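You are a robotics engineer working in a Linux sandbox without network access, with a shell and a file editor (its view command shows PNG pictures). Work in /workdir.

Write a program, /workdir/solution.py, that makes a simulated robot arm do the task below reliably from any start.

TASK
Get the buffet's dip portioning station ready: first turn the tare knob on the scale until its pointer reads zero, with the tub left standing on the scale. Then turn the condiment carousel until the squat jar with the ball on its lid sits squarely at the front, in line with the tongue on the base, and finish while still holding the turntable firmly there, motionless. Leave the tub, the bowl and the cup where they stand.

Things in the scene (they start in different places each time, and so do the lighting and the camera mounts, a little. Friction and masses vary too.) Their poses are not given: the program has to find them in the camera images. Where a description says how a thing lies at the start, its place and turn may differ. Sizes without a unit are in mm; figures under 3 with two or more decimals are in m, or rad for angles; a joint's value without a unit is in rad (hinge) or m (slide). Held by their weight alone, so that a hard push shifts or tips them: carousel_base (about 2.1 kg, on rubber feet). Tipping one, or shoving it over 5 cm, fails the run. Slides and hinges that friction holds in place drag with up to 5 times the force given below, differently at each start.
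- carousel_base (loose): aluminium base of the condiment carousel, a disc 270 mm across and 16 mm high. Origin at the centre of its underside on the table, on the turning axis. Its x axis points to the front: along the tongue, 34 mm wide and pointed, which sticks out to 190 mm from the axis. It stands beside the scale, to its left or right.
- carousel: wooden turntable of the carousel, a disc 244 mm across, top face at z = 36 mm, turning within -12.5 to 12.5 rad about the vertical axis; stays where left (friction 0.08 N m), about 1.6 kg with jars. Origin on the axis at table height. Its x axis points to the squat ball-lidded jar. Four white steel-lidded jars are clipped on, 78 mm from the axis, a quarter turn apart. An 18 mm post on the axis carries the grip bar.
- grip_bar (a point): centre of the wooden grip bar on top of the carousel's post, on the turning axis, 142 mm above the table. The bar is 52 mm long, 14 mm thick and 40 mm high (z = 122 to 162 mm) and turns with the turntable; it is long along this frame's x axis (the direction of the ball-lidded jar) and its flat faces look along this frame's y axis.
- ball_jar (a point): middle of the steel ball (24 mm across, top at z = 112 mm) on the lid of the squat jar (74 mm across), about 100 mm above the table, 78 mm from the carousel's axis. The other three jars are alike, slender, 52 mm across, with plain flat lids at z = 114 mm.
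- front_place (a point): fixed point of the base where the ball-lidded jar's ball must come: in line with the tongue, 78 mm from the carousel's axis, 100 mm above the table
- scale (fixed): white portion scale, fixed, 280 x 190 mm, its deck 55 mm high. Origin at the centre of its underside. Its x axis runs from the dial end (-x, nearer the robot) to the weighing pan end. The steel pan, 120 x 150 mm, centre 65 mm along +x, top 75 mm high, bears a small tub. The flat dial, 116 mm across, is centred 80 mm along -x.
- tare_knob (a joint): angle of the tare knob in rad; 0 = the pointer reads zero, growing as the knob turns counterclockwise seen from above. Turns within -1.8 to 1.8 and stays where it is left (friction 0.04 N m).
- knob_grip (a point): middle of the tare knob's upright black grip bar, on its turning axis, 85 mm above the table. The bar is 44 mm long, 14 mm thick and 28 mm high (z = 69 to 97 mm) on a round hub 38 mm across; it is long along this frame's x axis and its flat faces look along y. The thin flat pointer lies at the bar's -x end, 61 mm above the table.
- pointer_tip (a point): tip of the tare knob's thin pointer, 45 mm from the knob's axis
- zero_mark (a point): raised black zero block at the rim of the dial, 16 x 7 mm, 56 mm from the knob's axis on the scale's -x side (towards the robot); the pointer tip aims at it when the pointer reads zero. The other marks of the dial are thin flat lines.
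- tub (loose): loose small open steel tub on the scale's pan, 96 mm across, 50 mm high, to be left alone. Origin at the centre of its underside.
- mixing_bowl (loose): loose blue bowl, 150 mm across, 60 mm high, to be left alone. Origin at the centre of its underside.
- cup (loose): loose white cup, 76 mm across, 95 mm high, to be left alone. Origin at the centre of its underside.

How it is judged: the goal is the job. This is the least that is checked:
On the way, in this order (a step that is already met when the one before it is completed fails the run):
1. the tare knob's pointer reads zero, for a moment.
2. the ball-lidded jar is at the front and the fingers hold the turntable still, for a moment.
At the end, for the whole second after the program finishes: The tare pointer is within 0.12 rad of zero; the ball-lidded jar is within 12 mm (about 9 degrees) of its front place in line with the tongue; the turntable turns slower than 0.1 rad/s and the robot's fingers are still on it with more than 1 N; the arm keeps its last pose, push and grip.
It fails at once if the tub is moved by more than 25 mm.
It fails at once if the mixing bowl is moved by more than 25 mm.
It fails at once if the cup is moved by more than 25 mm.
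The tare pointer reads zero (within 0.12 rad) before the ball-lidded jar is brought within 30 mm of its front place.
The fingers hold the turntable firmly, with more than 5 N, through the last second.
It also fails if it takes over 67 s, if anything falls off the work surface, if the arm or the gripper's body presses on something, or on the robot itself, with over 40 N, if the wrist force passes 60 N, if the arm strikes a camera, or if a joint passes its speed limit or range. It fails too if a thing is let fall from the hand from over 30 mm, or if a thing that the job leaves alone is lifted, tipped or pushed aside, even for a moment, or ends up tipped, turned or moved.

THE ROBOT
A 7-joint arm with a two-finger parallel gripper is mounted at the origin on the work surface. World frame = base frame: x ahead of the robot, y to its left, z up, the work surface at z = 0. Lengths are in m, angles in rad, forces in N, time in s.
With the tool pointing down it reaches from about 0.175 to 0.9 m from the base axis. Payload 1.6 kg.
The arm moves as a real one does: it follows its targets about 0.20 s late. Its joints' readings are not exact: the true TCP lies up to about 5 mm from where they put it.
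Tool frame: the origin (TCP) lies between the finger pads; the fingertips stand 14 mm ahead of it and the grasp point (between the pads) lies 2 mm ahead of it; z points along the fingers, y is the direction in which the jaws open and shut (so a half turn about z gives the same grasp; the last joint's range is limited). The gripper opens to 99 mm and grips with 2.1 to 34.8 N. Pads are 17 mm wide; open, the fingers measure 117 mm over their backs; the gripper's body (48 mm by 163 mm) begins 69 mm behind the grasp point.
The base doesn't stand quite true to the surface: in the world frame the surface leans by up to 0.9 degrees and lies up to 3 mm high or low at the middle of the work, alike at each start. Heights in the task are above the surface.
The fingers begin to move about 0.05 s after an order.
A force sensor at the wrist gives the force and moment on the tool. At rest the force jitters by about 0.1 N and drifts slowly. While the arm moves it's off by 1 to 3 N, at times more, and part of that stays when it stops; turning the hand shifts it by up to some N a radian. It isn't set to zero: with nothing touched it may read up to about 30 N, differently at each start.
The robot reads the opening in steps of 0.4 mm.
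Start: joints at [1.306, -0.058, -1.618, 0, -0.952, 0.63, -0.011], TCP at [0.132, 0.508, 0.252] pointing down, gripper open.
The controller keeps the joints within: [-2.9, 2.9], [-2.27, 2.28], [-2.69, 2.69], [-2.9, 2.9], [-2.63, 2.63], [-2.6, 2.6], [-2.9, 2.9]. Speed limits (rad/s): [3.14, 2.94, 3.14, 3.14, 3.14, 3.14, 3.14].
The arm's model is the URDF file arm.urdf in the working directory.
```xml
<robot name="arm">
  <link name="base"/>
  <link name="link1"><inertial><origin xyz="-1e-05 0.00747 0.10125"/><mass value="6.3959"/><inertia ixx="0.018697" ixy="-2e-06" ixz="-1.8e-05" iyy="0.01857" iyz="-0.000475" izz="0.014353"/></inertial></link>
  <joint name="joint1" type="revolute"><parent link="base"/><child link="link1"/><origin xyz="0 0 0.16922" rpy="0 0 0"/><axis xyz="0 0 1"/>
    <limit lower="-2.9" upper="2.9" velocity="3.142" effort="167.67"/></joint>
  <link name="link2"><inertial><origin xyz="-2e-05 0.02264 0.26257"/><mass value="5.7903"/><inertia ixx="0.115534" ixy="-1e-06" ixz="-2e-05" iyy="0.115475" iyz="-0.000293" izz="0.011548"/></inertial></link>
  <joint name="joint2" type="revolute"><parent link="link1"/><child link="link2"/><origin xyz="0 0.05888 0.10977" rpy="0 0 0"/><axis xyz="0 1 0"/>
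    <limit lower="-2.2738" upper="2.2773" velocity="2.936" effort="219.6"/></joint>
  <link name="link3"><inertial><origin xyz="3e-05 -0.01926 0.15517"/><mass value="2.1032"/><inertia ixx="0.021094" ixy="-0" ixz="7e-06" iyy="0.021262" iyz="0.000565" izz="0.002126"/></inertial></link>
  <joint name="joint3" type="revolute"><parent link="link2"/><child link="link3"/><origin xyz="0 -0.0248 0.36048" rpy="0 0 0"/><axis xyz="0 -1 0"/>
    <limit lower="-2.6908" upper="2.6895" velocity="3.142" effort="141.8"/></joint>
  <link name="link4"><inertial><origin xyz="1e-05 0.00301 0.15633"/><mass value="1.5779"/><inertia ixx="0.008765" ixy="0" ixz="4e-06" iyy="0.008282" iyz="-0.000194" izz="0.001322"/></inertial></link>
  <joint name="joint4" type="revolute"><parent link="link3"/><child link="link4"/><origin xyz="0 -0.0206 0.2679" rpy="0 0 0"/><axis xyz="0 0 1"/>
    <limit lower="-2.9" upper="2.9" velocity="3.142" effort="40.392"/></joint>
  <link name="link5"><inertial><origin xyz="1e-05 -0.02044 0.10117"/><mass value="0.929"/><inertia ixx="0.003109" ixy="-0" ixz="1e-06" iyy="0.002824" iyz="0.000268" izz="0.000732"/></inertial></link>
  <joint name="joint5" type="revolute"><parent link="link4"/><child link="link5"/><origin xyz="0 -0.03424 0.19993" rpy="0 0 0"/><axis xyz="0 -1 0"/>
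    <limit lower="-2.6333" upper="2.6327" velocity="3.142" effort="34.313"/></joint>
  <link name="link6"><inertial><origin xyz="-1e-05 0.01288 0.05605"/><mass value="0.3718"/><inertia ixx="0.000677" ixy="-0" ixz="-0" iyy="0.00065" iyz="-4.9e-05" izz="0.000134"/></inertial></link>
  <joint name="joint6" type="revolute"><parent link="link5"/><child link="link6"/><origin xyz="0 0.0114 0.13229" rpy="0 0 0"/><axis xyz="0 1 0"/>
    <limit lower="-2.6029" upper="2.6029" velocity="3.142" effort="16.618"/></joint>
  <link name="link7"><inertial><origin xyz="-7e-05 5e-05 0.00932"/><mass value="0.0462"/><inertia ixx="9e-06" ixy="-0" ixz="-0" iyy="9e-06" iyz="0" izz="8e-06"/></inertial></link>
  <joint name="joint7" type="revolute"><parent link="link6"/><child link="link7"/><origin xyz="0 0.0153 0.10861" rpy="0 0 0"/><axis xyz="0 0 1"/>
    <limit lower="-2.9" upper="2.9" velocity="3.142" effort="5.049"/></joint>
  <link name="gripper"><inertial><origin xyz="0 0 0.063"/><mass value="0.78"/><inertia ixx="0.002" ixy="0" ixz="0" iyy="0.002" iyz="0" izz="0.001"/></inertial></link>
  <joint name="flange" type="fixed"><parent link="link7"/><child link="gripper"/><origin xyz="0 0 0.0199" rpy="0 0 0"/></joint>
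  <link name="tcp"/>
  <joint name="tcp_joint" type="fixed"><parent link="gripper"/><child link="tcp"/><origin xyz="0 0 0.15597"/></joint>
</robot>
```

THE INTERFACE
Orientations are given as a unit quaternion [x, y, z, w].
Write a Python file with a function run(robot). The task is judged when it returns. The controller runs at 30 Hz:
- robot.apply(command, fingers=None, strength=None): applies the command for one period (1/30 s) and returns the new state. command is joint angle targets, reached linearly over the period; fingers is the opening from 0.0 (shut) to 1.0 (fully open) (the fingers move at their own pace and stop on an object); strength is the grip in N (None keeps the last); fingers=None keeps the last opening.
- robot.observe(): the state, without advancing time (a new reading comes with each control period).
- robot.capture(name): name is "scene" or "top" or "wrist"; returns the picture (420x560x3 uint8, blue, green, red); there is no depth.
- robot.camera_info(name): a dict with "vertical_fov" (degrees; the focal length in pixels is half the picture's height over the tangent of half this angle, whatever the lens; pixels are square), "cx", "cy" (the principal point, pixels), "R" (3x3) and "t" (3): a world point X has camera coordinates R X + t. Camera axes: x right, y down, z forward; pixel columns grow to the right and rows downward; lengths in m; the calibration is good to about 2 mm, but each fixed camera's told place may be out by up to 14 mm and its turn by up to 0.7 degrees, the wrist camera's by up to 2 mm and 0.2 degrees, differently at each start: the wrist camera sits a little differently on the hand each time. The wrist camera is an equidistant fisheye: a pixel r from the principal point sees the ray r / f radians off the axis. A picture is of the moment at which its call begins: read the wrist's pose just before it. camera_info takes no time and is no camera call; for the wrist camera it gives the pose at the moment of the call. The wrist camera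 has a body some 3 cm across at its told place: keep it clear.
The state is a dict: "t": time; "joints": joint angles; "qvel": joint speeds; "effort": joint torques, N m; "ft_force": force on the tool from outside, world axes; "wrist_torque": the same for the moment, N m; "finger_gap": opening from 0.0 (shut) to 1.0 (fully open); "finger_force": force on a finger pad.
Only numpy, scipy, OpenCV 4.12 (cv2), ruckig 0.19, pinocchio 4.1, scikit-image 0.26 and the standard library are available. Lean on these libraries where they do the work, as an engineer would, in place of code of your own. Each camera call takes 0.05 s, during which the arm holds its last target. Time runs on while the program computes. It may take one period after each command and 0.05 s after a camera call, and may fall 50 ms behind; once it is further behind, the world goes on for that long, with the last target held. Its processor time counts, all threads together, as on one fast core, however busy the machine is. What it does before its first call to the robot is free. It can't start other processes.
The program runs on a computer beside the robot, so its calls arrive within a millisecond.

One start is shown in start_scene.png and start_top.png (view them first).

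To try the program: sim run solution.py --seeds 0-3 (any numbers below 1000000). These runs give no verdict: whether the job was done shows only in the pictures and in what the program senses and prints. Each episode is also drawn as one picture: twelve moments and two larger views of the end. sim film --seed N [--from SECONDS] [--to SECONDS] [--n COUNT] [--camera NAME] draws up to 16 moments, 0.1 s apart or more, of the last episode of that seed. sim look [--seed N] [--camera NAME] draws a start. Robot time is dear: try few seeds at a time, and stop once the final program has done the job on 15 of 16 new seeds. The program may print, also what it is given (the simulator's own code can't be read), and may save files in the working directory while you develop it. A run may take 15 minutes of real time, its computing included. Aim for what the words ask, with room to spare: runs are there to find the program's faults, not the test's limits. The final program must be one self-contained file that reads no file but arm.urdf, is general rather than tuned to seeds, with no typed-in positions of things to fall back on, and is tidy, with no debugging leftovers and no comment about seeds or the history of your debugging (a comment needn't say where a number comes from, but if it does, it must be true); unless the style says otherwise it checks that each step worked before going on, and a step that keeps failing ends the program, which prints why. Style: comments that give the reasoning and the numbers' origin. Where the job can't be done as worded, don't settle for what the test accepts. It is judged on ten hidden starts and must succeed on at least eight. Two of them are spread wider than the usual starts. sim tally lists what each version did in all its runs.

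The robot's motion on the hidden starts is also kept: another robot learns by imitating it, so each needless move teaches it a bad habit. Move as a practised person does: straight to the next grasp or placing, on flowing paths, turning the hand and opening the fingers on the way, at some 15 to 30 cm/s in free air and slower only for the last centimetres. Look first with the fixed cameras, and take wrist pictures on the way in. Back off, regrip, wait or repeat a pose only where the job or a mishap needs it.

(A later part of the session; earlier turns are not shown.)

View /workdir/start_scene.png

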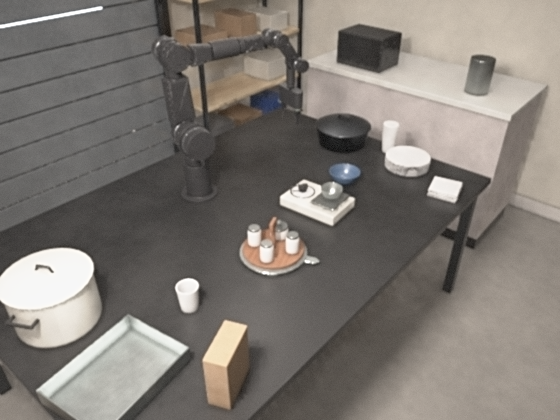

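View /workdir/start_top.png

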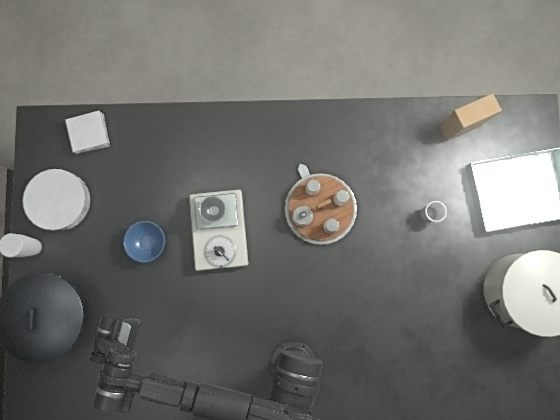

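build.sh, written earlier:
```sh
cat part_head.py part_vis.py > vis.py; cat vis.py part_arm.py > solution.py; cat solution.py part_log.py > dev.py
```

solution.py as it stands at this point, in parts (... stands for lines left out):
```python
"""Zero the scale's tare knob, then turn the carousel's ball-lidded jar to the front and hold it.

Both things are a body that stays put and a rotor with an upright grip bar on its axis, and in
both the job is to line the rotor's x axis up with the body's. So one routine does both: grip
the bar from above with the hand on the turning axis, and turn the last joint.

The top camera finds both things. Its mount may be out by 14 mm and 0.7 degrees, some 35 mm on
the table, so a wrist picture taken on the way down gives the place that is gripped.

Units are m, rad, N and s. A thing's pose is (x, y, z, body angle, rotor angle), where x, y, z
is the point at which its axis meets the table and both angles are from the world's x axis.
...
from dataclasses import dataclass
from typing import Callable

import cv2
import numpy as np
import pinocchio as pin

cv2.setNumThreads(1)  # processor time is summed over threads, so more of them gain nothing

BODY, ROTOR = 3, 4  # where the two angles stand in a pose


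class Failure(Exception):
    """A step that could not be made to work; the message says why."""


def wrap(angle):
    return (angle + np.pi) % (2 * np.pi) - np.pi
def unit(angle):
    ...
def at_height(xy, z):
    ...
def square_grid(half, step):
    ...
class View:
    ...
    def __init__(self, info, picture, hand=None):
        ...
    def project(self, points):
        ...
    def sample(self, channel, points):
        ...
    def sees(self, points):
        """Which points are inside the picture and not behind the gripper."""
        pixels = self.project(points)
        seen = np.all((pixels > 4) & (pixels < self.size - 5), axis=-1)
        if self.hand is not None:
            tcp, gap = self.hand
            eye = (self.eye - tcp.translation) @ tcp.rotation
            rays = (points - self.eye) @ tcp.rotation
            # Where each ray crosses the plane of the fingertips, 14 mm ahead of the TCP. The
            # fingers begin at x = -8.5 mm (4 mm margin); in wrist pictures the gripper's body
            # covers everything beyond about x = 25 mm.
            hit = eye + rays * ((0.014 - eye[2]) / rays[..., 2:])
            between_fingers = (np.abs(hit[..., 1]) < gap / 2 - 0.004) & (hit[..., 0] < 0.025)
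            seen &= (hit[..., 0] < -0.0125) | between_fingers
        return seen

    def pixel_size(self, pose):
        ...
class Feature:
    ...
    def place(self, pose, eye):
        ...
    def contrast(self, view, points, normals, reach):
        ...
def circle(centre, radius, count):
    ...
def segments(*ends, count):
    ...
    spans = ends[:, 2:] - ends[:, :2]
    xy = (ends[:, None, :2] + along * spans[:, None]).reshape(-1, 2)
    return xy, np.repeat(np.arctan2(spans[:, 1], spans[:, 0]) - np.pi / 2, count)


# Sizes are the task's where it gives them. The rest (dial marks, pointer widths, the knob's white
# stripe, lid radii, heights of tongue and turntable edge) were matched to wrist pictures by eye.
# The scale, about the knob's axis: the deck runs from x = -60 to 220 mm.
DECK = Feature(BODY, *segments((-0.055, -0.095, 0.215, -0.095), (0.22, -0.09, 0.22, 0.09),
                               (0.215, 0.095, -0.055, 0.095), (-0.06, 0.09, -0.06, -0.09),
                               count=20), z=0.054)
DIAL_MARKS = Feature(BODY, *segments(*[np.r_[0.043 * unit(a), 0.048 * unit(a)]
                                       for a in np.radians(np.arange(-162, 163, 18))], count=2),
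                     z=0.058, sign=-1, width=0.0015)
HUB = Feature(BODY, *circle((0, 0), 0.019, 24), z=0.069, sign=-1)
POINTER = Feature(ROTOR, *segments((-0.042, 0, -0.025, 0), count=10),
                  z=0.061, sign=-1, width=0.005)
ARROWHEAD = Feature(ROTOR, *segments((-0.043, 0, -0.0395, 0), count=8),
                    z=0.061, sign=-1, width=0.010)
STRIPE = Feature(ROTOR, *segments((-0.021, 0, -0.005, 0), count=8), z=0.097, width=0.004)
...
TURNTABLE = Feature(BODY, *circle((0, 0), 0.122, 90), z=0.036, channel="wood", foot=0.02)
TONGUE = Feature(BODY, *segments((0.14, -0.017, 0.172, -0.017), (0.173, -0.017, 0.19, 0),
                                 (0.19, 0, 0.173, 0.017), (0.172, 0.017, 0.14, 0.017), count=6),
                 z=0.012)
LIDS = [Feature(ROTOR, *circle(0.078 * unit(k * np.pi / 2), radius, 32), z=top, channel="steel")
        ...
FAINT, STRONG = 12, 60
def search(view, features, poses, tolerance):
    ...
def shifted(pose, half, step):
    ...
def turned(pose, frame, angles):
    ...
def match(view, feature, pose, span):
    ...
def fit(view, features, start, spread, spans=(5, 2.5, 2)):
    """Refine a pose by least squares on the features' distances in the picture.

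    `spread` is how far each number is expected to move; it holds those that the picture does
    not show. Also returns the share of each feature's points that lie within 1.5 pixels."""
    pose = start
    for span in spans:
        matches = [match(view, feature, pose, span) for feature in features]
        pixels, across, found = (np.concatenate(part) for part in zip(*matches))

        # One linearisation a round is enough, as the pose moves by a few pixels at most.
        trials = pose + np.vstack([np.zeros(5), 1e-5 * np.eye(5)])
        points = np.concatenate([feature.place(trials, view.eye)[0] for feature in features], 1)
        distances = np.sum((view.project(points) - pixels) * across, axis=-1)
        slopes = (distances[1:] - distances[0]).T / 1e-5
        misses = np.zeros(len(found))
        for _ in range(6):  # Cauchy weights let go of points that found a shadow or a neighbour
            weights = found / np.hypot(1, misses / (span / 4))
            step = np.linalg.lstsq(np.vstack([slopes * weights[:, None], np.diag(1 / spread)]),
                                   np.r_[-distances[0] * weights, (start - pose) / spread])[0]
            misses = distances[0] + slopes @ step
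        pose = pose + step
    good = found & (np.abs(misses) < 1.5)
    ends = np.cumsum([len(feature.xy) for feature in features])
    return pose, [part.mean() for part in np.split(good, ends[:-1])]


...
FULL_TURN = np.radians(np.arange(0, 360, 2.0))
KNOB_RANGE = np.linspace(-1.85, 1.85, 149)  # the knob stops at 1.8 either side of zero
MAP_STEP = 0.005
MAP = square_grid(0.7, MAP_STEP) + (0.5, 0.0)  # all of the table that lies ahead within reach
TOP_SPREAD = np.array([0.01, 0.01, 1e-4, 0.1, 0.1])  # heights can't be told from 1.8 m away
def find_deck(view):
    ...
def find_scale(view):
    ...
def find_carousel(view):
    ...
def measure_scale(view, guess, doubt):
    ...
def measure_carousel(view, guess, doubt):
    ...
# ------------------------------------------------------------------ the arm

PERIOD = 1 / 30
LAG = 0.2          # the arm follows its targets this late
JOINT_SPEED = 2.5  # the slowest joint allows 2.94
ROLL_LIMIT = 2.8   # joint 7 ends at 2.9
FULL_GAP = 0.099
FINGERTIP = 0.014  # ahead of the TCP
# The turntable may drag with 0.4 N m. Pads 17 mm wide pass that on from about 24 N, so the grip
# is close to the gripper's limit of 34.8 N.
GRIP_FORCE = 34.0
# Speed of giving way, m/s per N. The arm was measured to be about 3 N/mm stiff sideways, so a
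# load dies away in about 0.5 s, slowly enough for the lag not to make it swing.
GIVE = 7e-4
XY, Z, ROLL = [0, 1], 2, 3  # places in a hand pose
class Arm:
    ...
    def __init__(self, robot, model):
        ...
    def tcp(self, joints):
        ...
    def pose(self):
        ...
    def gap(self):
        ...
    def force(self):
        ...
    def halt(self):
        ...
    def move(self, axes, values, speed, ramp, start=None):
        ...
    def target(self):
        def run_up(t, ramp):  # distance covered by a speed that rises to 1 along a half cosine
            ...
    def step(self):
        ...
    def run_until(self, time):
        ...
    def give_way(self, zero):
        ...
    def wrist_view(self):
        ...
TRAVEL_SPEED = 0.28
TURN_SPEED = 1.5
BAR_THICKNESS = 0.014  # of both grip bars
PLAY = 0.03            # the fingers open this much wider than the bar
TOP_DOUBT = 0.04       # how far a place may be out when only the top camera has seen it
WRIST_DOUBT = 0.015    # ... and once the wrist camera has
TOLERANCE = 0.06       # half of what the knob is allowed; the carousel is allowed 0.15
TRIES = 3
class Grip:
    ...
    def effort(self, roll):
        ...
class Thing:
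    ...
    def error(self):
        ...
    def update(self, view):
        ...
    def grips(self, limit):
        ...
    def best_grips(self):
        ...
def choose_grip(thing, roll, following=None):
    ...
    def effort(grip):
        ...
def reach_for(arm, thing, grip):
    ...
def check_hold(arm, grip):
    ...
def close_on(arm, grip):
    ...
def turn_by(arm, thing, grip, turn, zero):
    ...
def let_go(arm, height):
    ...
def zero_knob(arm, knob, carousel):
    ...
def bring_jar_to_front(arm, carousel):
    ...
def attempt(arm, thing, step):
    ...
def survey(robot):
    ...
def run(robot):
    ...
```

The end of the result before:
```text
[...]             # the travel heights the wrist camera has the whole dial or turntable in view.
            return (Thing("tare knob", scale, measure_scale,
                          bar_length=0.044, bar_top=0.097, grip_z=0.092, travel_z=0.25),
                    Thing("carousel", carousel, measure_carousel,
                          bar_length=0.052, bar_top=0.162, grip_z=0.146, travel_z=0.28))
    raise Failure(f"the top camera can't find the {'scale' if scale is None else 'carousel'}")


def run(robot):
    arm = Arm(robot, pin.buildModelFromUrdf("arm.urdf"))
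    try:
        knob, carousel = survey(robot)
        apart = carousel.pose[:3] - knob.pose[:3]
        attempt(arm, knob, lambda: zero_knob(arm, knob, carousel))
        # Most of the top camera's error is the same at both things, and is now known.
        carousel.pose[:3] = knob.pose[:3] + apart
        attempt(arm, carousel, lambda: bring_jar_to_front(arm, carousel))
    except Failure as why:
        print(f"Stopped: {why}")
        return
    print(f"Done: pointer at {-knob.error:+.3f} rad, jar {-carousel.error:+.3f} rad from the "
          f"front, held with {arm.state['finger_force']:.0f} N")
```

```bash
cd /workdir; python3 - <<'E'
def edit(f,*pairs):
    s=open(f).read()
    for a,b in pairs:
        assert s.count(a)==1,a
        s=s.replace(a,b)
    open(f,'w').write(s)
edit('part_head.py',("So one routine does both: grip\nthe bar","So the same steps do both:\ngrip the bar"),("stand in a pose\n","stand in a pose\nFINGERTIP = 0.014   # how far the fingertips stand ahead of the TCP\n"))
edit('part_arm.py',("FINGERTIP = 0.014  # ahead of the TCP\n",""))
edit('part_vis.py',("(0.014 - eye[2])","(FINGERTIP - eye[2])"),("x = -60 to 220 mm.\n","x = -60 to 220 mm. Its edge is\n# rounded, so the outline is put 1 mm below its top.\n"),("        matches = [match(view, feature, pose, span) for feature in features]\n        pixels, across, found = (np.concatenate(part) for part in zip(*matches))\n\n","        matches = [match(view, feature, pose, span) for feature in features]\n        pixels, across, found = (np.concatenate(part) for part in zip(*matches))\n"))
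E
sh build.sh; sed -n 296,365p solution.py; sim run solution.py --seeds 1000-1007
```

```text
    score = cv2.filter2D(plan, -1, disc / disc.sum() - around / around.sum())
    pose = np.r_[MAP[np.unravel_index(score.argmax(), score.shape)], 0, 0, 0]
    pose, _ = fit(view, [TURNTABLE], pose, TOP_SPREAD, spans=(2,))
    pose = search(view, LIDS, turned(pose, ROTOR, FULL_TURN), 0)
    pose = search(view, [TONGUE], turned(pose, BODY, FULL_TURN), 0.005)
    pose, (rim, tongue, *jars) = fit(view, [TURNTABLE, TONGUE, *LIDS], pose, TOP_SPREAD, (2, 2))
    return pose if min(rim, tongue, np.mean(jars)) > 0.3 else None


def measure_scale(view, guess, doubt):
    """The scale's pose in a wrist picture, within `doubt` of the guessed place, or None."""
    pose = search(view, [DECK, HUB], shifted(guess, doubt, 0.005), 0.005)
    spread = np.array([0.01, 0.01, 0.01, 0.05, 0.1])
    pose, _ = fit(view, [DECK, HUB], pose, spread, spans=(7, 3))
    pose, (_, marks) = fit(view, [DECK, DIAL_MARKS], pose, spread, spans=(3, 2))
    # Seen from its far end the bar hides the pointer's shaft, but not its head, nor the white
    # stripe on the bar's top. The dial's marks have fixed the axis, so only the angle is free.
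    knob = [ARROWHEAD, STRIPE]
    pose = search(view, knob, turned(pose, ROTOR, pose[BODY] + KNOB_RANGE), 0.002)
    pose, shown = fit(view, knob, pose, np.array([1e-5, 1e-5, 1e-5, 1e-5, 0.1]), spans=(4, 3))
    return pose if marks > 0.3 and min(shown) > 0.2 else None


def measure_carousel(view, guess, doubt):
    """The carousel's pose in a wrist picture, within `doubt` of the guessed place, or None."""
    pose = search(view, [TURNTABLE], shifted(guess, doubt, 0.005), 0.005)
    # The squat jar may be behind the hand, so the top camera's word stands on which lid it is.
    pose = search(view, LIDS, turned(pose, ROTOR, pose[ROTOR] + np.linspace(-0.7, 0.7, 41)), 0.004)
    # The tongue is often out of this camera's sight; the top camera's angle then stands.
    spread = np.array([0.01, 0.01, 0.01, 0.01, 0.1])
    pose, (rim, _, *jars) = fit(view, [TURNTABLE, TONGUE, *LIDS], pose, spread)
    return pose if rim > 0.15 and max(jars) > 0.25 else None


# ------------------------------------------------------------------ the arm

PERIOD = 1 / 30
LAG = 0.2          # the arm follows its targets this late
JOINT_SPEED = 2.5  # the slowest joint allows 2.94
ROLL_LIMIT = 2.8   # joint 7 ends at 2.9
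FULL_GAP = 0.099
# The turntable may drag with 0.4 N m. Pads 17 mm wide pass that on from about 24 N, so the grip
# is close to the gripper's limit of 34.8 N.
GRIP_FORCE = 34.0
# Speed of giving way, m/s per N. The arm was measured to be about 3 N/mm stiff sideways, so a
# load dies away in about 0.5 s, slowly enough for the lag not to make it swing.
GIVE = 7e-4
XY, Z, ROLL = [0, 1], 2, 3  # places in a hand pose


class Arm:
    """Moves the hand, which always points down, through poses (x, y, z, roll).

    Roll is the hand's turn relative to the arm's plane, which is joint 7's angle to within a
    degree or two, so any path between two allowed rolls stays in that joint's range. The camera
    side of the hand faces the world direction atan2(y, x) - roll.

    Moves are smooth displacements that add up. Letting them overlap in time rounds the corners
    of a path and folds in a correction from the camera without a stop."""

    def __init__(self, robot, model):
        self.robot, self.model, self.data = robot, model, model.createData()
        self.frame = model.getFrameId("tcp")
        self.state = robot.observe()
        self.posture = np.array(self.state["joints"])
        self.command = self.posture.copy()
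        self.clock = 0.0  # counts commands only, so a camera call makes no jump in the path
        self.opening = FULL_GAP
        self.goal, self.moves = self.pose, []

seed 1000: ran (14.15 s)
  peaks (forces smoothed over 0.04 s; joint_speed as a share of its limit): {'wrist_N': 6.5, 'joint_speed': 0.48}
  printed:
    Done: pointer at +0.036 rad, jar -0.005 rad from the front, held with 34 N
seed 1001: ran (15.28 s)
  peaks (forces smoothed over 0.04 s; joint_speed as a share of its limit): {'wrist_N': 9.73, 'joint_speed': 0.48}
  printed:
    Done: pointer at +0.002 rad, jar -0.014 rad from the front, held with 34 N
seed 1002: ran (15.5 s, 0.05 s of it while the program computed)
  peaks (forces smoothed over 0.04 s; joint_speed as a share of its limit): {'wrist_N': 8.19, 'joint_speed': 0.48}
  printed:
    Done: pointer at +0.036 rad, jar +0.016 rad from the front, held with 34 N
seed 1003: ran (14.48 s)
  peaks (forces smoothed over 0.04 s; joint_speed as a share of its limit): {'wrist_N': 7.84, 'joint_speed': 0.47}
  printed:
    Done: pointer at +0.017 rad, jar +0.016 rad from the front, held with 34 N
seed 1004: ran (15.52 s, 0.07 s of it while the program computed)
  peaks (forces smoothed over 0.04 s; joint_speed as a share of its limit): {'wrist_N': 8.63, 'joint_speed': 0.48}
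  printed:
    Done: pointer at +0.004 rad, jar +0.007 rad from the front, held with 34 N
seed 1005: ran (14.25 s)
  peaks (forces smoothed over 0.04 s; joint_speed as a share of its limit): {'wrist_N': 6.83, 'joint_speed': 0.47}
  printed:
    Done: pointer at +0.011 rad, jar -0.034 rad from the front, held with 34 N
seed 1006: ran (13.28 s)
  peaks (forces smoothed over 0.04 s; joint_speed as a share of its limit): {'wrist_N': 9.67, 'joint_speed': 0.47}
  printed:
    Done: pointer at +0.012 rad, jar -0.011 rad from the front, held with 34 N
seed 1007: ran (14.02 s)
  peaks (forces smoothed over 0.04 s; joint_speed as a share of its limit): {'wrist_N': 6.08, 'joint_speed': 0.48}
  printed:
    Done: pointer at +0.008 rad, jar -0.014 rad from the front, held with 34 N
seed 1000 drawn, picture: /workdir/pics/film_20_1000.png
seed 1001 drawn, picture: /workdir/pics/film_20_1001.png
seed 1002 drawn, picture: /workdir/pics/film_20_1002.png
seed 1003 drawn, picture: /workdir/pics/film_20_1003.png
seed 1004 drawn, picture: /workdir/pics/film_20_1004.png
seed 1005 drawn, picture: /workdir/pics/film_20_1005.png
seed 1006 drawn, picture: /workdir/pics/film_20_1006.png
seed 1007 drawn, picture: /workdir/pics/film_20_1007.png
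8 run
```

```bash
cd /workdir; sim run solution.py --seeds 1008-1015 | grep -v drawn; python3 - <<'E'
import cv2,glob,numpy as np
for k in (0,1):
    ims=[]
    for s in range(1000+8*k,1008+8*k):
        im=cv2.imread(glob.glob(f'pics/film_*_{s}.png')[0]);w=cv2.resize(im[675:1025,50:550],(450,315));t=cv2.resize(im[790:970,720:1080],(630,315),interpolation=cv2.INTER_CUBIC)
        ims.append(np.hstack([w,t]))
    cv2.imwrite(f'm{k}.png',np.vstack([np.hstack(ims[i:i+2]) for i in range(0,8,2)]))
E
```

View /workdir/m0.png

View /workdir/m1.png

```text
seed 1008: ran (14.22 s)
  peaks (forces smoothed over 0.04 s; joint_speed as a share of its limit): {'wrist_N': 5.7, 'joint_speed': 0.48}
  printed:
    Done: pointer at -0.001 rad, jar +0.015 rad from the front, held with 34 N
seed 1009: ran (15.02 s, 0.07 s of it while the program computed)
  peaks (forces smoothed over 0.04 s; joint_speed as a share of its limit): {'wrist_N': 8.84, 'joint_speed': 0.48}
  printed:
    Done: pointer at +0.004 rad, jar -0.030 rad from the front, held with 34 N
seed 1010: ran (13.68 s)
  peaks (forces smoothed over 0.04 s; joint_speed as a share of its limit): {'wrist_N': 6.48, 'joint_speed': 0.47}
  printed:
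    Done: pointer at -0.002 rad, jar +0.012 rad from the front, held with 58 N
seed 1011: ran (13.72 s)
  peaks (forces smoothed over 0.04 s; joint_speed as a share of its limit): {'wrist_N': 7.93, 'joint_speed': 0.47}
  printed:
    Done: pointer at -0.002 rad, jar +0.015 rad from the front, held with 34 N
seed 1012: ran (15.58 s)
  peaks (forces smoothed over 0.04 s; joint_speed as a share of its limit): {'wrist_N': 14.04, 'joint_speed': 0.47}
  printed:
    Done: pointer at -0.008 rad, jar -0.019 rad from the front, held with 34 N
seed 1013: ran (15.75 s)
  peaks (forces smoothed over 0.04 s; joint_speed as a share of its limit): {'wrist_N': 9.08, 'joint_speed': 0.48}
  printed:
    Done: pointer at +0.018 rad, jar -0.016 rad from the front, held with 34 N
seed 1014: ran (14.18 s)
  peaks (forces smoothed over 0.04 s; joint_speed as a share of its limit): {'wrist_N': 7.75, 'joint_speed': 0.48}
  printed:
    Done: pointer at +0.007 rad, jar -0.012 rad from the front, held with 34 N
seed 1015: ran (14.35 s)
  peaks (forces smoothed over 0.04 s; joint_speed as a share of its limit): {'wrist_N': 6.39, 'joint_speed': 0.47}
  printed:
    Done: pointer at +0.008 rad, jar -0.016 rad from the front, held with 34 N
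8 run
```

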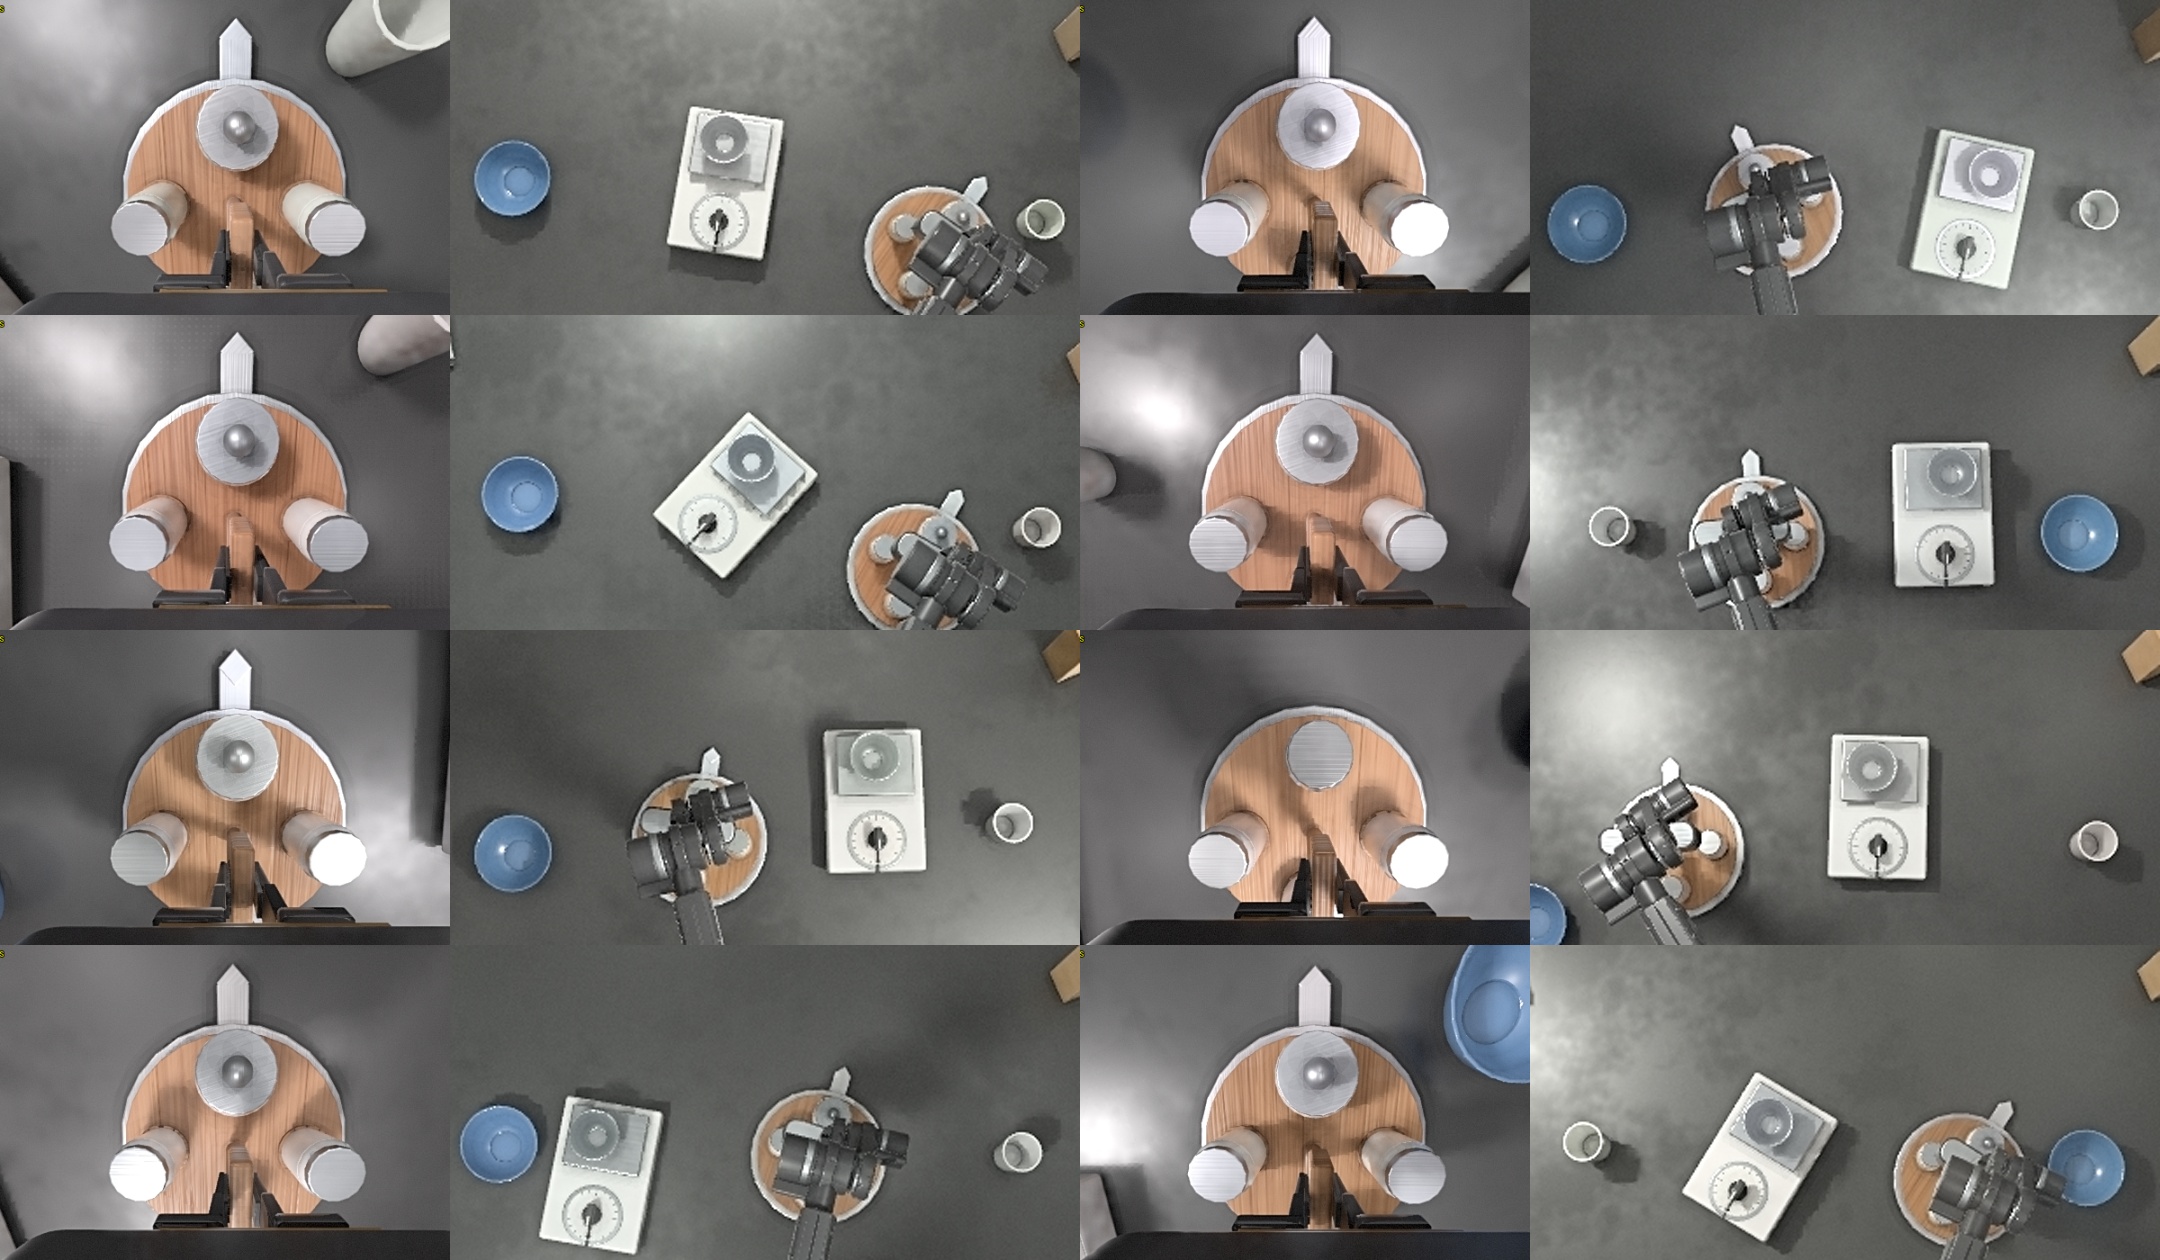

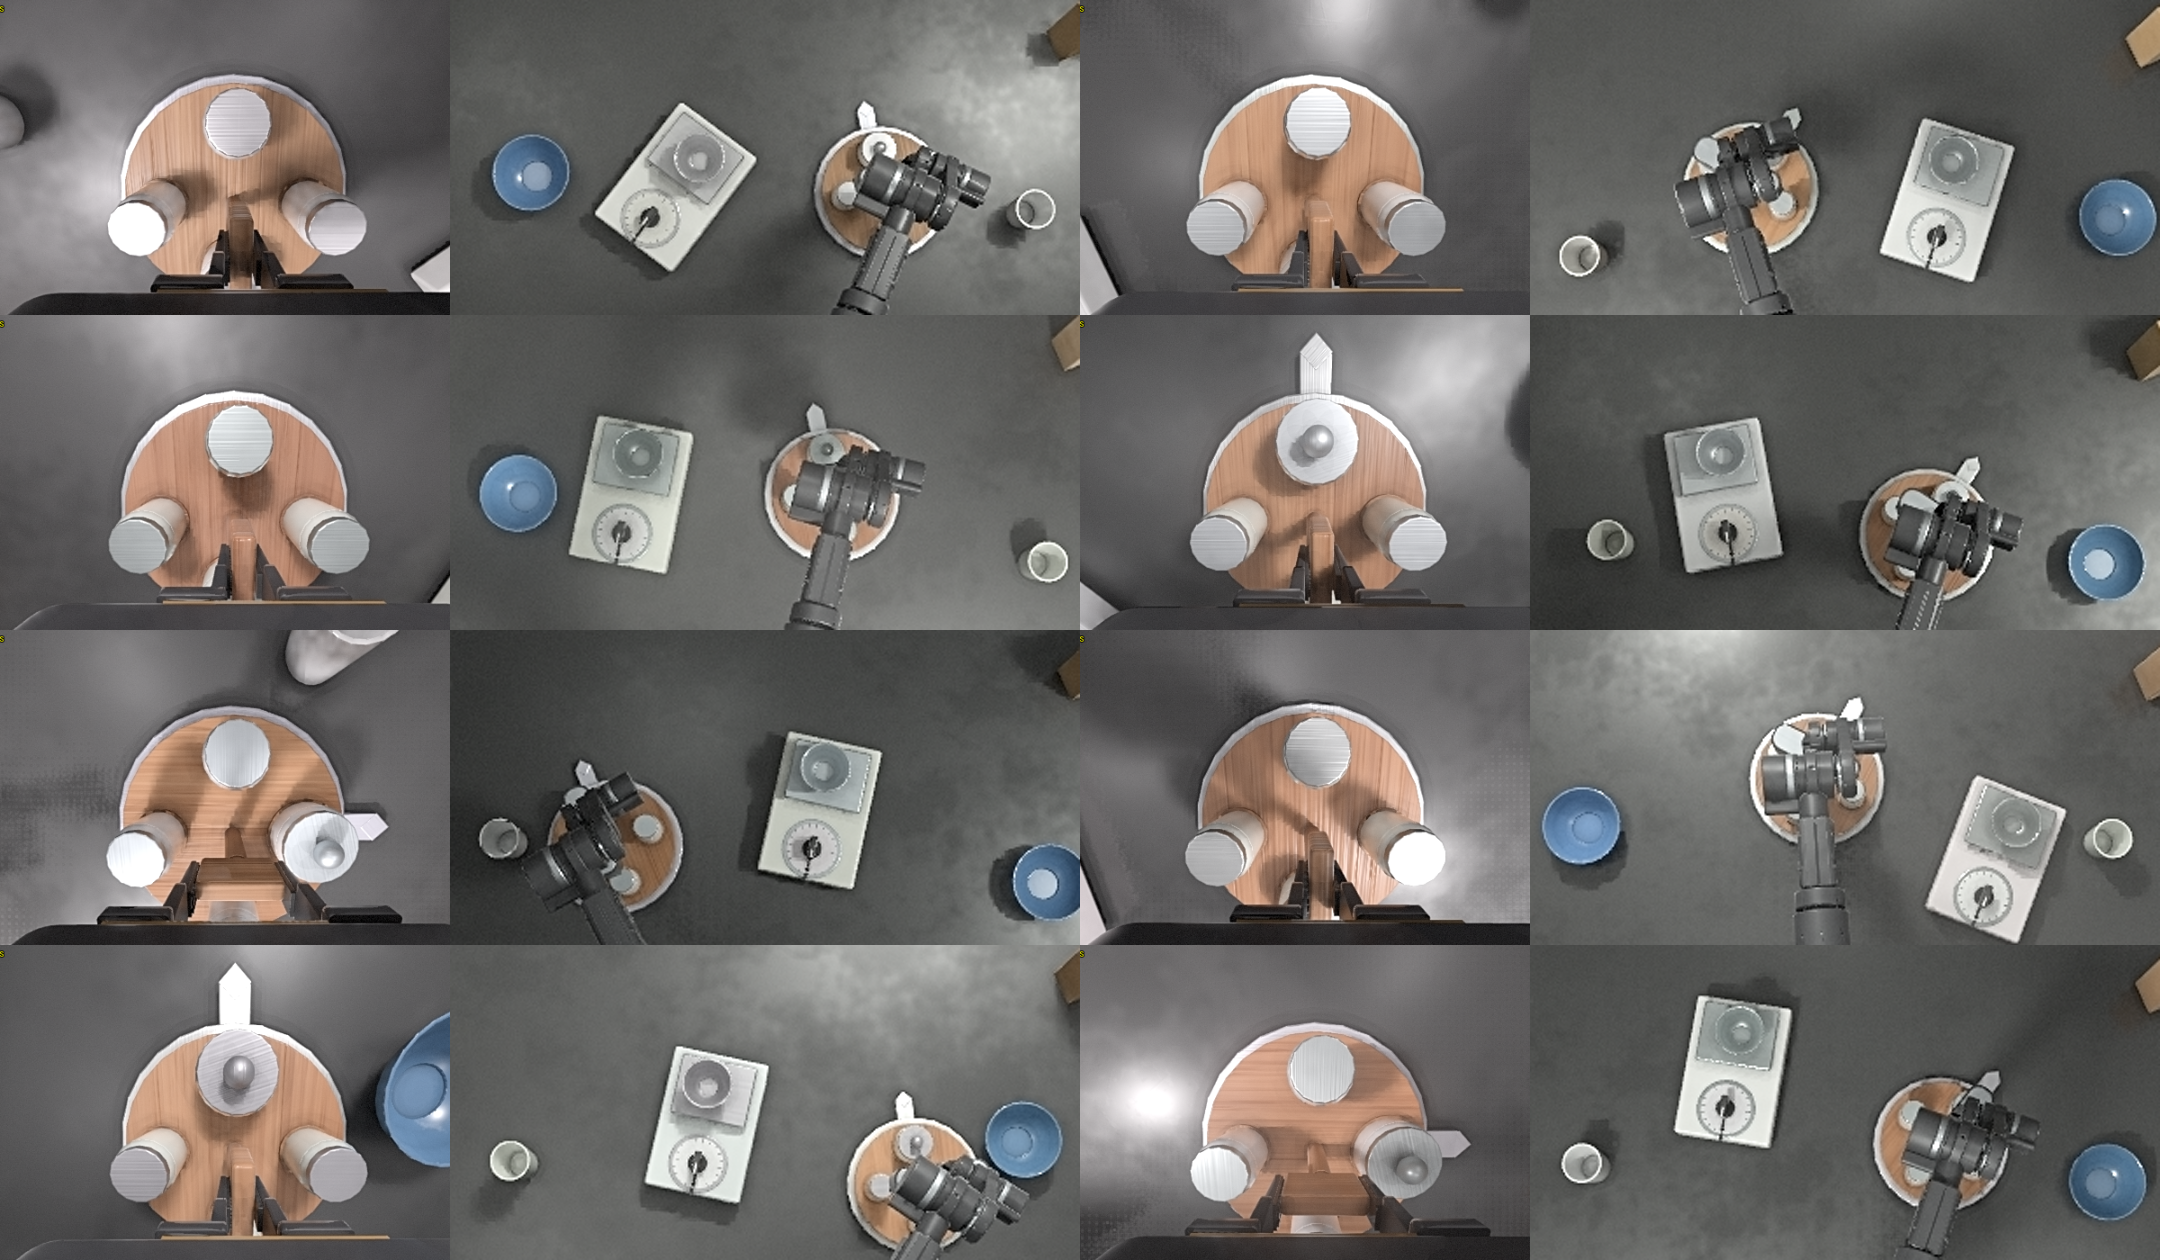

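```bash
cd /workdir; cat dev.py > hold.py; cat >> hold.py <<'E'
_job=_run
def _run(r):
    _job(r)
    for _ in range(40): r.apply(r.log[-1][0],0.0,GRIP_FORCE)
    print('pad force',[round(s['finger_force']) for _,_,s in r.log[-110:]])
    print('q7 speed',max(abs(s['qvel'][6]) for _,_,s in r.log[-40:]))
E
for s in 1005 1009 1013; do sim film --seed $s --from 0 --to 17 --n 2 --camera scene; done; sim run hold.py --seeds 1010; ls -t pics | head -5
```

```text
picture: /workdir/pics/part_0_1005.png
picture: /workdir/pics/part_1_1009.png
picture: /workdir/pics/part_2_1013.png
seed 1010: ran (15.02 s)
  peaks (forces smoothed over 0.04 s; joint_speed as a share of its limit): {'wrist_N': 6.48, 'joint_speed': 0.47}
  printed:
    tare knob True shift mm [ 8.4  5.7 -9.4] ang [0.005 0.017] z -0.0094 error -1.212
    tare knob True shift mm [-2.   1.   3.4] ang [-0.001 -0.013] z -0.0059 error 0.002
    carousel True shift mm [ 5.1 -0.8 -2.6] ang [ 0.    -0.004] z -0.0085 error -1.241
    carousel True shift mm [ 2.4 -0.3  4.2] ang [-0.     0.002] z -0.0043 error -0.012
    Done: pointer at -0.002 rad, jar +0.012 rad from the front, held with 58 N
    pad force [0, 0, 0, 0, 0, 0, 0, 0, 0, 0, 0, 0, 0, 0, 0, 2, 10, 60, 64, 64, 64, 64, 64, 64, 64, 64, 64, 64, 64, 64, 64, 64, 64, 64, 64, 64, 64, 64, 64, 64, 64, 64, 64, 64, 59, 58, 58, 58, 58, 58, 58, 58, 58, 58, 58, 58, 58, 58, 58, 58, 58, 58, 58, 58, 58, 58, 58, 58, 58, 58, 58, 58, 58, 58, 58, 58, 58, 58, 58, 58, 58, 58, 58, 58, 58, 58, 58, 58, 58, 58, 58, 58, 58, 58, 58, 58, 58, 58, 58, 58, 58, 58, 58, 58, 58, 58, 58, 58, 58, 58]
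    q7 speed 0.00454289004462585
seed 1010 drawn, picture: /workdir/pics/film_29_1010.png
1 run
film_29_1010.png
part_2_1013.png
part_1_1009.png
part_0_1005.png
film_28_1015.png
```

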